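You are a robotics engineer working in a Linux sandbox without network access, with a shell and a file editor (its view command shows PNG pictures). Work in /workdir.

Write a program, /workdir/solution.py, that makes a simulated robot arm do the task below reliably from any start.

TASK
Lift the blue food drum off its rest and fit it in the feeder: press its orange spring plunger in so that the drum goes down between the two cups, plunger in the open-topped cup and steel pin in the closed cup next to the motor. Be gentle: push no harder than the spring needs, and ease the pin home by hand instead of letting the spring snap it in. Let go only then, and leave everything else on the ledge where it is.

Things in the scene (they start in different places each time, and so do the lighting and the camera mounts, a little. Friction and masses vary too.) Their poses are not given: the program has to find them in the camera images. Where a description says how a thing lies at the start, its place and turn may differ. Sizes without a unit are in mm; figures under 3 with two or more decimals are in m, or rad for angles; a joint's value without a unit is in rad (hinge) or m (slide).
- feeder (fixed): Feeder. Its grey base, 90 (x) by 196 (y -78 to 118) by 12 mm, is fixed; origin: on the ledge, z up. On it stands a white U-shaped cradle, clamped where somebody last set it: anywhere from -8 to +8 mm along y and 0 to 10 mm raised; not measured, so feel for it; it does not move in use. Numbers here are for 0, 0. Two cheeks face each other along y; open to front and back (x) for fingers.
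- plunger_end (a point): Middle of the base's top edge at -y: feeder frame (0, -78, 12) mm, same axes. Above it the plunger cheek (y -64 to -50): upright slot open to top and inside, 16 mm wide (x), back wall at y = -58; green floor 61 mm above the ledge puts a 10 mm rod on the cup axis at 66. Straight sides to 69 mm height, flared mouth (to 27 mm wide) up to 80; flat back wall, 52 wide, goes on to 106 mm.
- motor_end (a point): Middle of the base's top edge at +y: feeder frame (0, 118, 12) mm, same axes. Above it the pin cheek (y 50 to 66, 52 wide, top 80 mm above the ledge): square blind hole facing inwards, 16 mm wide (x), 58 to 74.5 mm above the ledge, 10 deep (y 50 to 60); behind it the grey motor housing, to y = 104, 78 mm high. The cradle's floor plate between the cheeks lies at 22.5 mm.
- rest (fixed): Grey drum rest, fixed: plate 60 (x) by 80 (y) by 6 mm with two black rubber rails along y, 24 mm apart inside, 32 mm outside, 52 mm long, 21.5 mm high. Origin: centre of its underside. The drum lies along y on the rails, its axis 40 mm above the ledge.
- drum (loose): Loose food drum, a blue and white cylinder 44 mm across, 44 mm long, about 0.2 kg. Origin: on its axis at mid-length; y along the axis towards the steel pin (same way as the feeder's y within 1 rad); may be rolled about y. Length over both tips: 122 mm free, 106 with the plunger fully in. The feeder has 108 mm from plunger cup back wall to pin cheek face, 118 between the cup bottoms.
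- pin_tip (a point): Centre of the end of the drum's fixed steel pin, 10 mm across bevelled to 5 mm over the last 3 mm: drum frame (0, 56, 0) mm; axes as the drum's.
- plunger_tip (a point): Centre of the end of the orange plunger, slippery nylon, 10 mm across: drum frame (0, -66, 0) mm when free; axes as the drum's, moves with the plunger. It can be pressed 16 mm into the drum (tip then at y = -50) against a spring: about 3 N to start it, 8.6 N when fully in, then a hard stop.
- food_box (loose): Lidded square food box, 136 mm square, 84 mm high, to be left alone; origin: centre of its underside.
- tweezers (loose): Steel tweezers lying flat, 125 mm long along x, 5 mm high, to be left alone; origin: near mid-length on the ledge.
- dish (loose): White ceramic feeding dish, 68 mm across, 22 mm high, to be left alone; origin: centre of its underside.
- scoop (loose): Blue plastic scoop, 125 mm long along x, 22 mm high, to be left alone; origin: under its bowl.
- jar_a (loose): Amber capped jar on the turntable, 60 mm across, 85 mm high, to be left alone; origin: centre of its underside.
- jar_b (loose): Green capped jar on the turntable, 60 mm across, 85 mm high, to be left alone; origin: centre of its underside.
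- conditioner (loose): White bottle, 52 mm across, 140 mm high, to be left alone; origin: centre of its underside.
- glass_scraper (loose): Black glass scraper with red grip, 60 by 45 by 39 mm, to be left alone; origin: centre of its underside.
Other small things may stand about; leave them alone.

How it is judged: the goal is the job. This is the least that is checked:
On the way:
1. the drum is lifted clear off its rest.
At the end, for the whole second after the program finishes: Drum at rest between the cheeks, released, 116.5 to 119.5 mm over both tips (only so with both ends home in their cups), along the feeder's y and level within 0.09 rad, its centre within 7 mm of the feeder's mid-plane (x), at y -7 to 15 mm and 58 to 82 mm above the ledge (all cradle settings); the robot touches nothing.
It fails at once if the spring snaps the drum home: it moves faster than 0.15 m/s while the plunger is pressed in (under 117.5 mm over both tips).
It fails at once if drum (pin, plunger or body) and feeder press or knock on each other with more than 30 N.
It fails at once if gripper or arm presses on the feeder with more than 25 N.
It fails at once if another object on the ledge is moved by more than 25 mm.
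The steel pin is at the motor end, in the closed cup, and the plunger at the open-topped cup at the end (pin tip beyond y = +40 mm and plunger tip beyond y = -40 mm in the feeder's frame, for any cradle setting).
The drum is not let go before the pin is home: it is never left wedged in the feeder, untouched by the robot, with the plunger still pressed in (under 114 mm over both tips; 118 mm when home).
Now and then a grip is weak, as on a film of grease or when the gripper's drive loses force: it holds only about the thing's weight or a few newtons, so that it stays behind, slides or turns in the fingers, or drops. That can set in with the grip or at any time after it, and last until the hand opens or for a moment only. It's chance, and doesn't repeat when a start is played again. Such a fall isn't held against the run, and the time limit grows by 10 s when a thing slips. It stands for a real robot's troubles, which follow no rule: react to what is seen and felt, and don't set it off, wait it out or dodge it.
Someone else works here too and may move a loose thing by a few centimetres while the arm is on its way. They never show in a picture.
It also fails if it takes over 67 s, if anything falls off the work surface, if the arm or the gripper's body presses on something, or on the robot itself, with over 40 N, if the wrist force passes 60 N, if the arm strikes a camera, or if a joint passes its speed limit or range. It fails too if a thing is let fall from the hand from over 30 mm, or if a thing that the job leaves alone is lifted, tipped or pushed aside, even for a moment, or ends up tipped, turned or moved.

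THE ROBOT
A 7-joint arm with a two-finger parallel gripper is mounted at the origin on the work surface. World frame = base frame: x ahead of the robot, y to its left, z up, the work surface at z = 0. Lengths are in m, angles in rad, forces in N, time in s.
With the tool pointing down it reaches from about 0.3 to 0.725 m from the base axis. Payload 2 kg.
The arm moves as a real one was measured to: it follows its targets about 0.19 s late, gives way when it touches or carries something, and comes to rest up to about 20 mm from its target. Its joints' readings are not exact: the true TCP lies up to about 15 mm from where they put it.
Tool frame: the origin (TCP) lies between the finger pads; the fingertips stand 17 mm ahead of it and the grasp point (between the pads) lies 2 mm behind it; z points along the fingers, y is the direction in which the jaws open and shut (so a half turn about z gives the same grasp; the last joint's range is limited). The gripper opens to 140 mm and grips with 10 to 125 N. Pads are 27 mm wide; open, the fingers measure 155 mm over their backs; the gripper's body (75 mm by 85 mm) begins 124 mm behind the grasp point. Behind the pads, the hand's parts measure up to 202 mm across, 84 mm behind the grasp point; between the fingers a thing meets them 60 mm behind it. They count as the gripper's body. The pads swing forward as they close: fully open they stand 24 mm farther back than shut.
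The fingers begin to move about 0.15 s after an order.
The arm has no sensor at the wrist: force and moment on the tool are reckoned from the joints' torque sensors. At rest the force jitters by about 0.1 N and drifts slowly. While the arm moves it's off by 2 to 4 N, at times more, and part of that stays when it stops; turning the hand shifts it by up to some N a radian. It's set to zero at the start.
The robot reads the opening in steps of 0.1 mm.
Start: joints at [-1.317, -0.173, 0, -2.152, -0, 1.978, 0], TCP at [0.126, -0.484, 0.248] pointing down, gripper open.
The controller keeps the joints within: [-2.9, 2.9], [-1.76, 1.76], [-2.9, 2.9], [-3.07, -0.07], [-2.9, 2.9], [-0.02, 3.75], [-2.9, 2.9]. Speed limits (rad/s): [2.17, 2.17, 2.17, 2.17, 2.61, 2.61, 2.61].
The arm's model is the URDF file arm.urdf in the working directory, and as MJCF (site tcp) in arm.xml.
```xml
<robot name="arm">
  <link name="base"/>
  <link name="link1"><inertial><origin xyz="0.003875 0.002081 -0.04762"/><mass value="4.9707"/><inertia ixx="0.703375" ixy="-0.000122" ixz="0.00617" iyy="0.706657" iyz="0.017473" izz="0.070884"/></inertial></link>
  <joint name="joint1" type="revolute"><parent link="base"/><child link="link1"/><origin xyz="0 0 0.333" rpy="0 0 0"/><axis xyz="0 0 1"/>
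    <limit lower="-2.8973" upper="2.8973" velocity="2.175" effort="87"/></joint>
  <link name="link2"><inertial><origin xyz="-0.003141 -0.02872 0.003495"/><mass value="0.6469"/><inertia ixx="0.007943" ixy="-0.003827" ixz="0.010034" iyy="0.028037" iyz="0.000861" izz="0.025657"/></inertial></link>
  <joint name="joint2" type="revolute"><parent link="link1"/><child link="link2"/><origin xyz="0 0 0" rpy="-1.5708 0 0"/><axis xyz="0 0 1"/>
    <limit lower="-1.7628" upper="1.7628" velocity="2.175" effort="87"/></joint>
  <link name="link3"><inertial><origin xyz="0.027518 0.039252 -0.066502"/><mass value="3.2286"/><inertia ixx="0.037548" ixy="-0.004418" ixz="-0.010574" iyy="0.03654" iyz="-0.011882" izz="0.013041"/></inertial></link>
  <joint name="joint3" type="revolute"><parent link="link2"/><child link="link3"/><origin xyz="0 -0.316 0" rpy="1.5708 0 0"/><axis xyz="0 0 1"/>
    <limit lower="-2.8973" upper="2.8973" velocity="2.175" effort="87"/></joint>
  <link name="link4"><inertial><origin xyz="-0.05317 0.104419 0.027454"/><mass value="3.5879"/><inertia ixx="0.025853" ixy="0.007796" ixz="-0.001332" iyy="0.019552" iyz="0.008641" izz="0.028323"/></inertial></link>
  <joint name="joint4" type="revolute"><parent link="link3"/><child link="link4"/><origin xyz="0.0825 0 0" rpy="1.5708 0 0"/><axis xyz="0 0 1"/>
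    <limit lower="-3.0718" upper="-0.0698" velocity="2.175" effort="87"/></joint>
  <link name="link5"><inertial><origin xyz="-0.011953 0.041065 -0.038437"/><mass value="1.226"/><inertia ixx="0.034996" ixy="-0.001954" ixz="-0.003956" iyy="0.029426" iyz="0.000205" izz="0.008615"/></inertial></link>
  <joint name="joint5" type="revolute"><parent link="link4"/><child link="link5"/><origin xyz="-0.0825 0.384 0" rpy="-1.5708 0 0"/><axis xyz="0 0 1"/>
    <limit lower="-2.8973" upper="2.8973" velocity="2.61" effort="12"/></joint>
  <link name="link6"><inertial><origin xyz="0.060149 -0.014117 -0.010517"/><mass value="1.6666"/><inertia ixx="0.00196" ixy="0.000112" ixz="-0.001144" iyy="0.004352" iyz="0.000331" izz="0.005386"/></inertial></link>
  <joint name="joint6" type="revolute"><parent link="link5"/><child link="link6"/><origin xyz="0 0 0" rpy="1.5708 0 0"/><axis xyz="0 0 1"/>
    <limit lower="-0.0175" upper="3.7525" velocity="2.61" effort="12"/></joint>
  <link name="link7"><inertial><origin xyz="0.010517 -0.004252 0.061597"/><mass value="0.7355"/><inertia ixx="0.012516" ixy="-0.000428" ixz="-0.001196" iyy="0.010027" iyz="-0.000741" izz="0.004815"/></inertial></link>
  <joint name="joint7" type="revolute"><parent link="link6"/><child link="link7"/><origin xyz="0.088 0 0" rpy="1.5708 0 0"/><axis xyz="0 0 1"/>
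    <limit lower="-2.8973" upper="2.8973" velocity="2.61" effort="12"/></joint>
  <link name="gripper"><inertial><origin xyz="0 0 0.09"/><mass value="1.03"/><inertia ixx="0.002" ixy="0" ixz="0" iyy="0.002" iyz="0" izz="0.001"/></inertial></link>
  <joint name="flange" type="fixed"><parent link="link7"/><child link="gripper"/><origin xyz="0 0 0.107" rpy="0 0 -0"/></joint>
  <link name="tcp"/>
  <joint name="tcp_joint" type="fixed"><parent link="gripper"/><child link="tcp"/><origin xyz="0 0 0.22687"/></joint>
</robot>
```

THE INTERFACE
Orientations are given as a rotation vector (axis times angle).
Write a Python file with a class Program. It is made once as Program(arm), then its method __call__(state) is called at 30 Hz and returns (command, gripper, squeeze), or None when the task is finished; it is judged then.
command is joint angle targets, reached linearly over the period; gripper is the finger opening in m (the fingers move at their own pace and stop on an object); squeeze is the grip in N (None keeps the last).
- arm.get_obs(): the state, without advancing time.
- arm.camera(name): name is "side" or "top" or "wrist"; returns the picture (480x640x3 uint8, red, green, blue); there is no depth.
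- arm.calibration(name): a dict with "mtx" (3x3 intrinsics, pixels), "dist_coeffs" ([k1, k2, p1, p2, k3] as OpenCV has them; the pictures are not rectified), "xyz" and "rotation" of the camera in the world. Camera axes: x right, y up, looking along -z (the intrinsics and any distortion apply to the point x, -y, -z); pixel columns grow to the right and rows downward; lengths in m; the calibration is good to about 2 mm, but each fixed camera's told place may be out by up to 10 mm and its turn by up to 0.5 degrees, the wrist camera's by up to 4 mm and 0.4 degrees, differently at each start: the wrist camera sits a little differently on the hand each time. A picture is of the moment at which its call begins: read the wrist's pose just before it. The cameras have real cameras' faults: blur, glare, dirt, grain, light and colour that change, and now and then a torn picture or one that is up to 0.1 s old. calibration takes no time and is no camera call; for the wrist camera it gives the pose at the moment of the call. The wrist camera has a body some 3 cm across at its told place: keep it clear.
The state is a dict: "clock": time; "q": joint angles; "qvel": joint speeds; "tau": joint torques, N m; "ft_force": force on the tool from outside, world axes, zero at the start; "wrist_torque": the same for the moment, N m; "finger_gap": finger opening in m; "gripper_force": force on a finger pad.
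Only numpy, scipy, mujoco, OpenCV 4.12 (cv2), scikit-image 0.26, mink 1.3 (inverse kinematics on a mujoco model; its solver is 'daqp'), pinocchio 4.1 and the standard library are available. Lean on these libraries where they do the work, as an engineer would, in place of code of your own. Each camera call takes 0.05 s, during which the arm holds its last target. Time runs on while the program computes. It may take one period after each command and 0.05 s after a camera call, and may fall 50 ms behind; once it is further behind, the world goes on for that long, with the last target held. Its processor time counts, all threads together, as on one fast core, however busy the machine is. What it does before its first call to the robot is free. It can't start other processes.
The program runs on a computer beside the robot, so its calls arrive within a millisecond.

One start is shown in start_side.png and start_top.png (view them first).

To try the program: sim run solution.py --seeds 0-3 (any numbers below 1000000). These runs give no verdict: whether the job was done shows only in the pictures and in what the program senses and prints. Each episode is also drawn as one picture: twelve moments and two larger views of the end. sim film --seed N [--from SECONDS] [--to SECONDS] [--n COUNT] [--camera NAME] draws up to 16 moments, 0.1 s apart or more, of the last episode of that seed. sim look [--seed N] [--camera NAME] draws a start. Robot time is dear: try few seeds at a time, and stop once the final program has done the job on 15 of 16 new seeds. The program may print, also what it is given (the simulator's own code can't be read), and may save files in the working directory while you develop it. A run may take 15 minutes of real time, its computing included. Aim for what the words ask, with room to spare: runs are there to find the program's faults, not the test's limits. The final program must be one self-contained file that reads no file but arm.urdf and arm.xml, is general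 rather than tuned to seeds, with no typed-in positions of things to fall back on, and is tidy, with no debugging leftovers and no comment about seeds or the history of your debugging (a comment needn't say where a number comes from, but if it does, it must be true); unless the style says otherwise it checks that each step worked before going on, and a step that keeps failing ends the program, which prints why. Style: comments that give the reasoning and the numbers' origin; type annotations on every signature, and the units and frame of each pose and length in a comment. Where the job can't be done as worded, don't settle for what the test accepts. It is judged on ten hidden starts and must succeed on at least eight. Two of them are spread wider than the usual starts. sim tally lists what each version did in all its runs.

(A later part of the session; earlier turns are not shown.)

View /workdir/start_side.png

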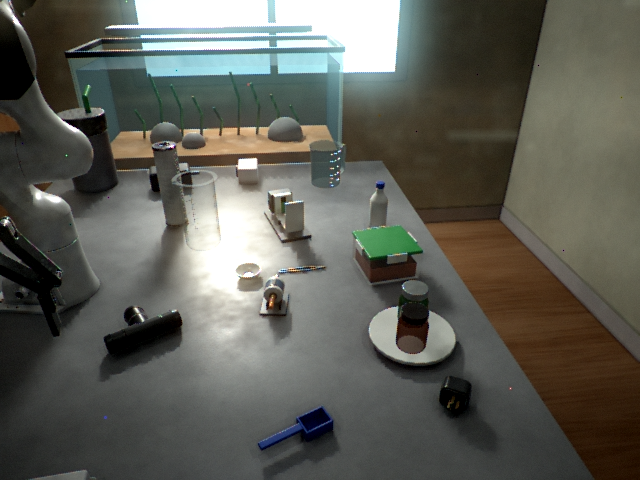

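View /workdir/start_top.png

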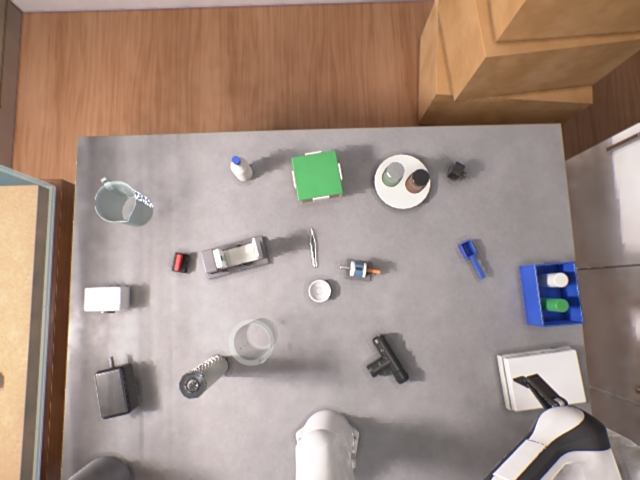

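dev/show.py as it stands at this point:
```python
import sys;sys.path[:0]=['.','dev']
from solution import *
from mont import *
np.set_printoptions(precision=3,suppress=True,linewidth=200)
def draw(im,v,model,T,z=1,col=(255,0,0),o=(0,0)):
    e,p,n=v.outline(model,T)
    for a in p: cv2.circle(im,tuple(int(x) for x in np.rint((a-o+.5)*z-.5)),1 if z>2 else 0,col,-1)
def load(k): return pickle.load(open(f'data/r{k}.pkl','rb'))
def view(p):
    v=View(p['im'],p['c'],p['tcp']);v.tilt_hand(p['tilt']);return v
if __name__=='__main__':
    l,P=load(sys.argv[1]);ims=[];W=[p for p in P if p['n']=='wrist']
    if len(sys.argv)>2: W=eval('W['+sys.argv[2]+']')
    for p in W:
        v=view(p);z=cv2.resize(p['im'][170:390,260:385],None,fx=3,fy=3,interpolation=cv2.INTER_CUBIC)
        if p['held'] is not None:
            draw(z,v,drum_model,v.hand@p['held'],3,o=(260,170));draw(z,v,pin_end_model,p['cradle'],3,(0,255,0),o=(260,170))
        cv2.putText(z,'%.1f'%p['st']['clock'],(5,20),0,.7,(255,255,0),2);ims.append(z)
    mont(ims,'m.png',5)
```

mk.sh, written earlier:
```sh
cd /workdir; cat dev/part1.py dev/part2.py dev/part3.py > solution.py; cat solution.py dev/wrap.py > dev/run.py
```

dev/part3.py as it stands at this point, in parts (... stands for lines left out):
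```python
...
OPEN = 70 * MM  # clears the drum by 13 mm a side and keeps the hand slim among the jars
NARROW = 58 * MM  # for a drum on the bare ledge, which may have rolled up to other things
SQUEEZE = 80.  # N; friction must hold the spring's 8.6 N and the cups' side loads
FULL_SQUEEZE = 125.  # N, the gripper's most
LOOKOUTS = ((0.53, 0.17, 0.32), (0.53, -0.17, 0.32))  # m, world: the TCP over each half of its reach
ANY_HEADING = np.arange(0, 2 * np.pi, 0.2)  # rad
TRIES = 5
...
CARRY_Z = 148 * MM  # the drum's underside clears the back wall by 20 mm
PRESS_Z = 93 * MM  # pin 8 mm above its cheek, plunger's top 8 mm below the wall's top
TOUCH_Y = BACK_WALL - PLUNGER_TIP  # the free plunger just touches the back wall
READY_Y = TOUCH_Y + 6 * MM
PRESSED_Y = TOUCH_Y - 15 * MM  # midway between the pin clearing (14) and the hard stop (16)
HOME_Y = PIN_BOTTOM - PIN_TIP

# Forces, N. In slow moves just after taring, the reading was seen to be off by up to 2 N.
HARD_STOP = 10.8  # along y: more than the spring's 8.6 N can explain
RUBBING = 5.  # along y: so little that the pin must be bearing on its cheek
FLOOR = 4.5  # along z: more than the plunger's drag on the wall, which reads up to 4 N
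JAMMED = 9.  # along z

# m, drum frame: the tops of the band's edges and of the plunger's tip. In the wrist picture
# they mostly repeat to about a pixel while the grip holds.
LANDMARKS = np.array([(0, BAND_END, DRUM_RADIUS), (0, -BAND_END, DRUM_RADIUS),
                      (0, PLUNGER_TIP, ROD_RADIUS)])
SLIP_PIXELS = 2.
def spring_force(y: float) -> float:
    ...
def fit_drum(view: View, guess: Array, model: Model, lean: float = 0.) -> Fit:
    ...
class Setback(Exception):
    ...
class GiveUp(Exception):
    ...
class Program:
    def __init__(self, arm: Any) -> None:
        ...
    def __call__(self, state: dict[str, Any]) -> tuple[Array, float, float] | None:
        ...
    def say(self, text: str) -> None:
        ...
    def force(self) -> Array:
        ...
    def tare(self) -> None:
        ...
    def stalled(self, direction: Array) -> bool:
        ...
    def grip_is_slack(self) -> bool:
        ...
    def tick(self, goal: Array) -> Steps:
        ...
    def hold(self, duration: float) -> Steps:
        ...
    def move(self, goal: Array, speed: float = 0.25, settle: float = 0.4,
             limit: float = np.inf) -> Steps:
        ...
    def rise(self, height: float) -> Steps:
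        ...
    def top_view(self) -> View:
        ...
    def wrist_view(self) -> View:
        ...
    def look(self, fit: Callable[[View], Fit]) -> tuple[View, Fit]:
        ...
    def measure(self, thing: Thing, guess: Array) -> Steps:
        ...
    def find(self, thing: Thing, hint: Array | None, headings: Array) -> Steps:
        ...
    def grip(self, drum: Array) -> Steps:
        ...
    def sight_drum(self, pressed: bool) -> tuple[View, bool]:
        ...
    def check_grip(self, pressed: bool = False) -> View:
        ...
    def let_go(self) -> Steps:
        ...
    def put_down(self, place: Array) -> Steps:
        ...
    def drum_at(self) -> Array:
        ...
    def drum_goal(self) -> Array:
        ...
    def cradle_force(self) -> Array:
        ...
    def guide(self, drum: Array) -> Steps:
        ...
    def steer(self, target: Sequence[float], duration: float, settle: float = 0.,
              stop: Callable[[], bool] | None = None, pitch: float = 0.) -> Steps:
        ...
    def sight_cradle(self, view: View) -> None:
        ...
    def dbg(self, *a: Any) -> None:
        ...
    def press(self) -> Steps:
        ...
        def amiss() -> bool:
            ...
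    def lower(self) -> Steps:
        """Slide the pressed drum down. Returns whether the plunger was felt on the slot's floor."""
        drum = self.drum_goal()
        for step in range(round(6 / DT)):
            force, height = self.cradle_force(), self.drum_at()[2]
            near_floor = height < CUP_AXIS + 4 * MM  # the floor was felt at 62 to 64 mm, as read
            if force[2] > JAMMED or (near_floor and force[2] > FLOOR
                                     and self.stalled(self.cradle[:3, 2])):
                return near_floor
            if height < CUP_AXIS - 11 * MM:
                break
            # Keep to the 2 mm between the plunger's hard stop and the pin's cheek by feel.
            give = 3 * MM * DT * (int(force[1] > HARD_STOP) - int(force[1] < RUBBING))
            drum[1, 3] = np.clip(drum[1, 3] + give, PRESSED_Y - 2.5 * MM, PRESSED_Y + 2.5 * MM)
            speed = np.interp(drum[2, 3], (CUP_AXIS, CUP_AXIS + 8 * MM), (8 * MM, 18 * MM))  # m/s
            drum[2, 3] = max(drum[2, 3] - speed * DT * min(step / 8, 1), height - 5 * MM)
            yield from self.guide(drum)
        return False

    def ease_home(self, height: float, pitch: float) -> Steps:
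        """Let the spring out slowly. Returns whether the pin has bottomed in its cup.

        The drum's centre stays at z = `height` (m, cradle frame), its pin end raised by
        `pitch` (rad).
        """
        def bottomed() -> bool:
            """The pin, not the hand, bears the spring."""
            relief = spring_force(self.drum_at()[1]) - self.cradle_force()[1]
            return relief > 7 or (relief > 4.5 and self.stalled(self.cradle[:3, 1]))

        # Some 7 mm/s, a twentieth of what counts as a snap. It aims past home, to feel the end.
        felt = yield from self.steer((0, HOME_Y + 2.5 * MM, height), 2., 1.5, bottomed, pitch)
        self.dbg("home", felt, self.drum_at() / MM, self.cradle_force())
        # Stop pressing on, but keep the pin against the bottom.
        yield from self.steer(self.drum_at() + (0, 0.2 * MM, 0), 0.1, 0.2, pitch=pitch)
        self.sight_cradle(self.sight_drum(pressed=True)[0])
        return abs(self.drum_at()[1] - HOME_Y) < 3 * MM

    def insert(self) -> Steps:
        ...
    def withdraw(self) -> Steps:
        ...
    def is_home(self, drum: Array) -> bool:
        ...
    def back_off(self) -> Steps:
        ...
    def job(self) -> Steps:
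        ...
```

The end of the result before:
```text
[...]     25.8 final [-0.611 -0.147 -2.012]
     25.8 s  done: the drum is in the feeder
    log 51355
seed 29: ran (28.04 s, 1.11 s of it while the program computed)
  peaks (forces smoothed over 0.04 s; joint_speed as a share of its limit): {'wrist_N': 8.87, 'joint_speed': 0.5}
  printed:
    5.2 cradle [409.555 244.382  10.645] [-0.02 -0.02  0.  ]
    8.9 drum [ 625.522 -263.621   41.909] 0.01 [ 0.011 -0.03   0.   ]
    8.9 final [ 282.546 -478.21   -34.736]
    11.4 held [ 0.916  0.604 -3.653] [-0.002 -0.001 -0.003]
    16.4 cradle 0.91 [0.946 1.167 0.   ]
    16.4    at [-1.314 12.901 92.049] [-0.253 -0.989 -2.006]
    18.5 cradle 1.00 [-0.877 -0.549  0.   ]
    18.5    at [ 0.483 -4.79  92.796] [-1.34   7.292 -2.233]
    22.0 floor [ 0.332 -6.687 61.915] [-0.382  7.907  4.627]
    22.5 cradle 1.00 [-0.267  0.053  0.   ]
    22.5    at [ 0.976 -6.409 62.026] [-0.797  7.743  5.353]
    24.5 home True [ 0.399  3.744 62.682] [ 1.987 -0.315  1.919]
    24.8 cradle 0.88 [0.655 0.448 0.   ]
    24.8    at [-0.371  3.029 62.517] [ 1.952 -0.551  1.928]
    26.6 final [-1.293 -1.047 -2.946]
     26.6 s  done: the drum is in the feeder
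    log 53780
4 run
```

```bash
cd /workdir; python - <<'E'
s=open('dev/part3.py').read()
def rep(a,b):
    global s
    assert s.count(a)==1,(s.count(a),a); s=s.replace(a,b)
rep("FLOOR = 4.5  # along z: more than the plunger's drag on the wall, which reads up to 4 N","FLOOR = 3.  # along z, on top of the plunger's drag on the wall: twice that reading's ripple")
rep('''        drum = self.drum_goal()
        for step''','''        drum = self.drum_goal()
        drag = [0.]  # N along z, as read on the way down
        for step''')
rep('''            near_floor = height < CUP_AXIS + 4 * MM  # the floor was felt at 62 to 64 mm, as read
            if force[2] > JAMMED or (near_floor and force[2] > FLOOR
                                     and self.stalled(self.cradle[:3, 2])):
                return near_floor
''','''            near_floor = height < CUP_AXIS + 3 * MM  # in trials it was felt at 62 to 64 mm
            if force[2] > JAMMED or (near_floor and force[2] > np.median(drag) + FLOOR
                                     and self.stalled(self.cradle[:3, 2])):
                return near_floor
            if not near_floor and height < PRESS_Z - 5 * MM:
                drag.append(force[2])
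''')
rep('''        def bottomed() -> bool:
            """The pin, not the hand, bears the spring."""
            relief = spring_force(self.drum_at()[1]) - self.cradle_force()[1]
''','''        bias = self.cradle_force()[1] - spring_force(self.drum_at()[1])  # N, of the reading

        def bottomed() -> bool:
            """The pin, not the hand, bears the spring's last 4.4 N."""
            relief = spring_force(self.drum_at()[1]) + bias - self.cradle_force()[1]
''')
open('dev/part3.py','w').write(s)
E
cat > dev/inject.py <<'E'

_Q = Program
FAULT = open('/workdir/dev/fault').read().strip()
class Program(_Q):
    done = False; t0 = None
    def sight_drum(s, pressed):
        v, ok = super().sight_drum(pressed)
        if FAULT == 'slip' and pressed and not s.done:
            s.done = True; return v, False
        return v, ok
    def ease_home(s, height, pitch):
        if FAULT == 'miss' and not s.done:
            s.done = True
            yield from s.steer((0, PRESSED_Y, height + .005), .8, .3, pitch=.06)
            return (yield from super().ease_home(height + .005, .06))
        return (yield from super().ease_home(height, pitch))
    def press(s):
        if s.t0 is None: s.t0 = s.state['clock']
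        yield from super().press()
    def __call__(s, st):
        r = super().__call__(st)
        if FAULT.startswith('drop') and r is not None and s.t0 is not None and 0 < st['clock'] - s.t0 - float(FAULT[4:]) < .2:
            return r[0], .05, r[2]
        return r
E
sh dev/mk.sh; cat dev/run.py dev/inject.py > dev/runi.py
for p in "slip 3" "miss 4" "drop0.45 7"; do set -- $p; echo $1 > dev/fault; sim run dev/runi.py --seeds $2 | grep -v -e ' cradle [01]\.' ; done
```

```text
seed 3: ran (47.18 s, 1.12 s of it while the program computed)
  peaks (forces smoothed over 0.04 s; joint_speed as a share of its limit): {'wrist_N': 9.19, 'joint_speed': 0.39}
  printed:
    3.9 cradle [ 492.891 -297.322   11.302] [ 0.013 -0.032 -0.   ]
    7.7 drum [531.086 275.49   41.711] -0.14 [-0.014 -0.024 -0.   ]
    7.7 final [ 84.258 563.867 -35.591]
    10.3 held [-0.374  0.958 -3.222] [-0.003  0.002  0.   ]
    11.3 drum 0.89 0.42
    13.8 drum 0.80 0.08
    15.3 drum 0.86 0.81
    15.3    at [-2.177 14.312 92.473] [-0.852  0.233 -2.031]
    17.4 drum 0.86 0.34
     17.4 s  the drum has slipped in the fingers
    23.2 drum 0.91 0.60
    28.1 drum [531.249 276.208  41.428] -0.14 [-0.014 -0.027 -0.   ]
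    28.1 final [ 82.788 564.836 -35.874]
    30.8 held [-0.076  0.885 -3.599] [-0.002  0.001 -0.001]
    31.8 drum 0.87 0.37
    34.3 drum 0.85 0.20
    35.8 drum 0.87 1.25
    35.8    at [-0.367 13.673 92.486] [ 0.8    0.956 -1.34 ]
    38.0 drum 0.85 0.37
    38.0    at [ 1.027 -4.78  92.889] [-1.507  7.681 -1.857]
    41.2 floor [ 0.208 -7.46  62.935] [-2.158  8.837  4.715]
    41.7 drum 0.90 0.14
    41.7    at [ 0.306 -7.273 63.053] [-2.224  9.325  4.301]
    43.6 home True [ 0.191  3.791 63.548] [0.168 0.88  1.173]
    43.9 drum 0.91 0.13
    43.9    at [-0.318  3.145 63.698] [-0.232  0.392 -0.512]
    45.7 final [-1.612  0.202 -3.251]
     45.7 s  done: the drum is in the feeder
    log 41427
seed 3 drawn, picture: /workdir/pics/film_15_3.png
1 run
seed 4: ran (30.44 s, 1.32 s of it while the program computed)
  peaks (forces smoothed over 0.04 s; joint_speed as a share of its limit): {'wrist_N': 9.54, 'joint_speed': 0.52}
  printed:
    4.8 cradle [535.657 144.366   9.015] [-0.019 -0.023  0.   ]
    8.2 drum [ 510.427 -216.459   36.031] -0.07 [ 0.01  -0.031  0.   ]
    8.2 final [  71.272 -358.615  -38.984]
    10.8 held [ 0.394  0.884 -4.091] [-0.002 -0.    -0.004]
    11.9 drum 0.87 0.74
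    13.7 drum 0.85 0.41
    15.2 drum 0.84 1.03
    15.2    at [-1.33  12.905 92.496] [ 0.637 -1.926 -1.387]
    17.5 drum 0.80 0.16
    17.5    at [ 0.336 -4.745 92.528] [-2.323  8.553 -1.765]
    21.0 floor [-0.017 -6.878 62.83 ] [-3.048  9.039  5.924]
    21.5 drum 0.90 0.33
    21.5    at [ 0.557 -6.84  62.954] [-4.122  9.27   6.576]
    23.7 home True [-0.178 -5.368 67.829] [-0.847  3.95  -3.136]
    24.0 drum 0.90 0.20
    24.0    at [ 0.155 -5.754 67.821] [-1.205  3.499 -1.586]
     24.0 s  the pin missed its cup; trying at another height
    26.9 home True [ 0.135  3.39  62.431] [-1.362  0.898  2.392]
    27.2 drum 0.90 0.15
    27.2    at [-0.409  3.1   62.38 ] [-0.383  1.553  4.09 ]
    29.0 final [-1.121 -0.621 -3.56 ]
     29.0 s  done: the drum is in the feeder
    log 15803
seed 4 drawn, picture: /workdir/pics/film_16_4.png
1 run
seed 7: ran (35.24 s, 4.49 s of it while the program computed)
  peaks (forces smoothed over 0.04 s; joint_speed as a share of its limit): {'wrist_N': 31.52, 'joint_speed': 0.62}
  printed:
    4.1 cradle [417.607 -96.41    7.239] [-0.006 -0.034  0.   ]
    7.4 drum [590.374 147.561  40.934] 0.24 [-0.005 -0.036  0.   ]
    7.4 final [130.289 265.063 -32.305]
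    9.9 held [ 0.098  1.862 -3.749] [-0.005  0.    -0.007]
    10.9 drum 0.84 0.51
     11.8 s  the drum has left the fingers
    20.9 drum [740.073 -41.936  23.212] -0.08 [-0.006 -0.036  0.   ]
    20.9 final [309.116 102.767 -50.027]
     21.3 s  the fingers met something on the way to the drum
    24.6 drum [740.654 -42.136  23.025] -0.08 [ 0.001 -0.035  0.   ]
    24.6 final [309.722 102.665 -50.213]
     25.3 s  the fingers met something on the way to the drum
    28.5 drum [739.962 -42.191  22.641] -0.07 [-0.001 -0.035  0.   ]
    28.5 final [309.048 102.497 -50.598]
     29.2 s  the fingers met something on the way to the drum
    32.9 drum [740.795 -42.101  23.705] -0.08 [ 0.004 -0.035  0.   ]
    32.9 final [309.855 102.723 -49.534]
     33.9 s  the fingers met something on the way to the drum
     33.9 s  giving up: 5 tries have failed
    log 9718
seed 7 drawn, picture: /workdir/pics/film_17_7.png
1 run
```

```bash
cd /workdir; sim film --seed 7 --from 11.3 --to 22 --n 16 --camera side; python - <<'E'
import sys;sys.path[:0]=['.','dev']
from show import *
l,P=load(9718);print([(p['n'],round(p['st']['clock'],1)) for p in P])
mont([p['im'] for p in P[8:17]],'m.png')
for x in l[::3]:
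    if 18<x['st']['clock']<22 or 23<x['st']['clock']<25.5:print('%.2f'%x['st']['clock'],x['goal'][:3,3],(x['hand']-x['goal'])[:3,3]*1e3,x['st']['ft_force'],x['st']['q'])
E
```

View /workdir/m.png

```text
picture: /workdir/pics/part_0_7.png
[('top', 0.0), ('wrist', 2.9), ('wrist', 4.1), ('wrist', 6.1), ('wrist', 7.4), ('wrist', 9.1), ('wrist', 9.9), ('wrist', 10.9), ('wrist', 13.8), ('wrist', 14.1), ('wrist', 15.2), ('wrist', 19.6), ('wrist', 20.9), ('wrist', 23.6), ('wrist', 24.6), ('wrist', 27.6), ('wrist', 28.5), ('wrist', 31.5), ('wrist', 32.9)]
18.08 [ 0.512 -0.007  0.24 ] [-4.977  0.423  0.829] [-0.175 -1.081  0.106] [ 0.006 -0.149  0.001 -2.147 -0.038  1.999  1.595]
18.18 [ 0.523 -0.008  0.238] [-14.515   1.311   1.804] [-1.77  -0.935  0.485] [ 0.006 -0.144  0.001 -2.142 -0.038  1.999  1.595]
18.28 [ 0.541 -0.01   0.236] [-23.06    2.643   3.118] [-0.553  0.344 -0.017] [ 0.006 -0.118  0.    -2.116 -0.038  2.001  1.595]
18.38 [ 0.564 -0.012  0.233] [-29.287   3.543   4.47 ] [-2.1   -0.766  0.256] [ 0.003 -0.069  0.    -2.065 -0.038  2.002  1.595]
18.48 [ 0.591 -0.014  0.229] [-32.259   3.631   5.311] [-1.955  0.012  0.354] [-0.002  0.     0.    -1.991 -0.038  2.002  1.599]
18.58 [ 0.62  -0.018  0.226] [-32.816   3.299   5.022] [-1.111 -1.451  0.502] [-0.007  0.085  0.    -1.897 -0.038  1.997  1.604]
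18.68 [ 0.649 -0.021  0.222] [-33.755   3.089   3.654] [-0.755 -1.011  0.623] [-0.013  0.18   0.    -1.785 -0.038  1.976  1.611]
18.78 [ 0.677 -0.024  0.218] [-33.269   3.255   2.351] [ 0.055 -0.425 -0.995] [-0.017  0.278  0.    -1.659 -0.038  1.944  1.616]
18.88 [ 0.702 -0.028  0.215] [-30.298   3.667   1.17 ] [-0.423  0.118  1.174] [-0.02   0.376  0.    -1.526 -0.037  1.906  1.621]
18.98 [ 0.721 -0.03   0.213] [-26.      3.689  -1.133] [ 0.325 -0.091 -0.711] [-0.023  0.47   0.    -1.394 -0.036  1.863  1.625]
19.08 [ 0.735 -0.032  0.211] [-18.708   2.51   -2.949] [-0.12  -0.201 -0.289] [-0.026  0.557  0.    -1.266 -0.036  1.82   1.628]
19.18 [ 0.741 -0.033  0.21 ] [-9.843  0.659 -3.645] [ 1.263 -0.216 -1.213] [-0.029  0.627  0.    -1.156 -0.036  1.779  1.629]
19.28 [ 0.741 -0.033  0.21 ] [-1.64  -0.715 -1.95 ] [ 0.912 -0.366 -1.301] [-0.031  0.669  0.    -1.083 -0.036  1.749  1.629]
19.38 [ 0.741 -0.033  0.21 ] [ 1.034 -0.818  0.441] [-1.337  0.064  0.931] [-0.031  0.677  0.    -1.063 -0.036  1.742  1.629]
19.48 [ 0.741 -0.033  0.21 ] [-0.005 -0.829 -1.148] [ 0.598 -0.397  0.061] [-0.031  0.677  0.    -1.066 -0.036  1.742  1.63 ]
19.58 [ 0.741 -0.033  0.21 ] [-1.488 -0.757 -3.405] [-0.452 -0.258 -0.307] [-0.031  0.677  0.    -1.071 -0.036  1.742  1.63 ]
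19.79 [ 0.741 -0.033  0.209] [-0.353 -0.605 -1.897] [-0.029 -0.69  -0.622] [-0.031  0.677  0.    -1.072 -0.036  1.745  1.63 ]
19.89 [ 0.741 -0.034  0.201] [ 0.193 -0.019  5.157] [-0.328 -0.328  0.439] [-0.03   0.677  0.    -1.072 -0.036  1.747  1.63 ]
19.99 [ 0.741 -0.035  0.189] [ 0.701  0.936 13.749] [-0.899 -0.577  2.178] [-0.03   0.677  0.    -1.082 -0.036  1.758  1.631]
20.09 [ 0.741 -0.036  0.172] [ 1.785  2.219 20.121] [0.262 0.727 1.871] [-0.031  0.677  0.    -1.109 -0.036  1.787  1.633]
20.19 [ 0.741 -0.037  0.153] [ 2.362  3.075 23.367] [ 1.121 -0.095  1.61 ] [-0.032  0.677  0.    -1.149 -0.036  1.83   1.633]
20.29 [ 0.741 -0.038  0.134] [ 1.639  2.69  24.685] [-0.343  0.194 -0.175] [-0.034  0.677  0.    -1.195 -0.036  1.877  1.633]
20.39 [ 0.741 -0.04   0.117] [ 0.86   1.351 24.465] [-0.066 -0.266  1.272] [-0.038  0.681  0.    -1.236 -0.036  1.922  1.634]
20.49 [ 0.74  -0.041  0.103] [ 1.122  0.163 21.068] [ 1.247 -1.216  1.668] [-0.042  0.691  0.    -1.264 -0.036  1.963  1.636]
20.59 [ 0.74  -0.041  0.094] [ 1.072 -0.056 13.116] [-0.076 -0.616 -0.252] [-0.043  0.705 -0.    -1.284 -0.036  1.996  1.636]
20.69 [ 0.74  -0.042  0.09 ] [ 3.107 -0.012 10.593] [-0.133 -0.859  2.578] [-0.043  0.71  -0.001 -1.291 -0.036  2.014  1.637]
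20.79 [ 0.74  -0.042  0.09 ] [3.345 0.07  9.81 ] [-3.403 -1.176  9.269] [-0.043  0.71  -0.001 -1.293 -0.036  2.018  1.637]
21.05 [ 0.743 -0.042  0.1  ] [ 0.008 -0.001  0.453] [-3.944 -1.124 15.845] [-0.043  0.71  -0.001 -1.294 -0.036  2.019  1.637]
21.15 [ 0.743 -0.042  0.097] [ 0.775 -0.089  4.622] [ 1.159 -2.895  9.273] [-0.043  0.709 -0.001 -1.294 -0.036  2.019  1.637]
21.25 [ 0.743 -0.042  0.091] [ 5.958 -0.431  9.726] [-3.062 -0.417 15.868] [-0.043  0.71  -0.001 -1.296 -0.036  2.037  1.637]
21.35 [ 0.749 -0.042  0.101] [-0.153 -0.022 -0.205] [-2.503 -0.56  15.886] [-0.043  0.71  -0.001 -1.296 -0.036  2.038  1.637]
21.45 [ 0.749 -0.042  0.101] [-0.715 -0.057 -0.542] [-13.898   1.463  51.714] [-0.043  0.709 -0.001 -1.298 -0.036  2.038  1.638]
21.55 [ 0.749 -0.042  0.101] [-2.529  0.018 -1.273] [-4.444 -0.519  9.875] [-0.043  0.709 -0.001 -1.299 -0.036  2.033  1.638]
21.65 [ 0.749 -0.042  0.101] [-2.496  0.027 -1.262] [-4.392 -0.362 10.167] [-0.043  0.709 -0.001 -1.299 -0.036  2.033  1.637]
21.75 [ 0.749 -0.042  0.101] [-2.516 -0.023 -1.263] [-4.333 -0.315  9.287] [-0.043  0.709 -0.001 -1.299 -0.036  2.033  1.638]
21.85 [ 0.749 -0.042  0.101] [-2.483 -0.004 -1.24 ] [-4.153 -0.353  9.768] [-0.043  0.709 -0.001 -1.299 -0.036  2.033  1.638]
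21.95 [ 0.749 -0.042  0.105] [-2.509 -0.019 -4.88 ] [-4.036 -0.324  9.329] [-0.043  0.709 -0.001 -1.299 -0.036  2.033  1.638]
23.05 [ 0.741 -0.042  0.206] [  4.331  -0.072 -17.612] [-0.872 -0.654 -0.362] [-0.041  0.667 -0.001 -1.138 -0.036  1.821  1.624]
23.15 [ 0.74  -0.042  0.21 ] [ 3.387 -0.121 -3.753] [0.84  0.422 0.716] [-0.041  0.662 -0.001 -1.102 -0.036  1.778  1.62 ]
23.25 [ 0.74  -0.042  0.21 ] [ 1.473 -0.153  6.647] [ 0.195 -0.744  1.821] [-0.041  0.656 -0.001 -1.086 -0.036  1.754  1.618]
23.35 [ 0.74  -0.042  0.21 ] [ 0.404 -0.136  7.01 ] [ 0.626 -1.088 -0.481] [-0.041  0.654 -0.001 -1.087 -0.036  1.751  1.618]
23.45 [ 0.74  -0.042  0.21 ] [-1.446 -0.036  3.07 ] [-0.898 -0.162 -0.468] [-0.041  0.656 -0.001 -1.092 -0.036  1.751  1.618]
23.55 [ 0.74  -0.042  0.21 ] [-2.799  0.038 -1.112] [-0.534 -0.464 -1.209] [-0.041  0.66  -0.001 -1.095 -0.036  1.751  1.618]
23.70 [ 0.74  -0.042  0.207] [-1.602 -0.011  0.777] [ 1.282 -0.899 -0.411] [-0.041  0.662 -0.001 -1.094 -0.036  1.755  1.618]
23.80 [ 0.74  -0.042  0.198] [-0.437 -0.018  9.251] [ 0.849 -0.664  0.941] [-0.041  0.662 -0.001 -1.096 -0.036  1.76   1.618]
23.90 [ 0.74  -0.042  0.185] [ 0.158  0.04  17.543] [-1.014  0.266  0.845] [-0.041  0.662 -0.001 -1.109 -0.036  1.775  1.618]
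24.00 [ 0.74  -0.042  0.168] [ 0.333  0.221 22.562] [-0.955 -0.011  1.512] [-0.041  0.662 -0.001 -1.14  -0.036  1.806  1.618]
24.10 [ 0.74  -0.042  0.149] [-0.293  0.522 23.889] [-0.171 -0.631  0.779] [-0.041  0.663 -0.001 -1.184 -0.036  1.85   1.618]
24.20 [ 0.74  -0.042  0.13 ] [-0.776  0.858 22.584] [-0.398  0.344  0.751] [-0.041  0.669 -0.001 -1.225 -0.036  1.897  1.618]
24.30 [ 0.74  -0.042  0.113] [-0.888  1.202 19.203] [ 0.15  -1.214  1.562] [-0.041  0.68  -0.001 -1.259 -0.036  1.942  1.62 ]
24.40 [ 0.739 -0.042  0.099] [-0.622  1.507 14.265] [ 0.683 -1.347 -0.792] [-0.041  0.694 -0.001 -1.284 -0.036  1.981  1.623]
24.50 [ 0.739 -0.042  0.09 ] [ 1.022  1.447 10.065] [-17.95   -0.674  26.387] [-0.041  0.705 -0.001 -1.3   -0.037  2.013  1.625]
24.60 [ 0.739 -0.042  0.087] [ 2.56   0.892 13.024] [-6.436  1.003  8.832] [-0.042  0.704 -0.001 -1.303 -0.037  2.021  1.626]
24.90 [ 0.742 -0.041  0.099] [-0.027 -0.043  1.057] [-4.189  0.29  13.166] [-0.042  0.704 -0.001 -1.304 -0.037  2.022  1.626]
25.00 [ 0.742 -0.041  0.096] [0.89  0.137 5.346] [ 0.383 -1.91   3.133] [-0.042  0.702 -0.    -1.307 -0.037  2.026  1.626]
25.10 [ 0.742 -0.041  0.09 ] [ 5.502 -0.08  11.312] [-4.394 -0.564 13.597] [-0.042  0.703 -0.    -1.307 -0.037  2.042  1.626]
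25.20 [ 0.742 -0.041  0.083] [ 5.352 -0.015 18.413] [-3.002 -0.512 18.084] [-0.042  0.703 -0.    -1.308 -0.037  2.041  1.626]
25.30 [ 0.747 -0.041  0.101] [-0.025 -0.013 -0.136] [-3.533 -0.553 24.65 ] [-0.042  0.703 -0.    -1.308 -0.037  2.042  1.626]
25.40 [ 0.747 -0.041  0.101] [ 0.47  -0.054  1.762] [ 1.782 -1.102 10.597] [-0.042  0.7   -0.    -1.309 -0.037  2.042  1.626]
```

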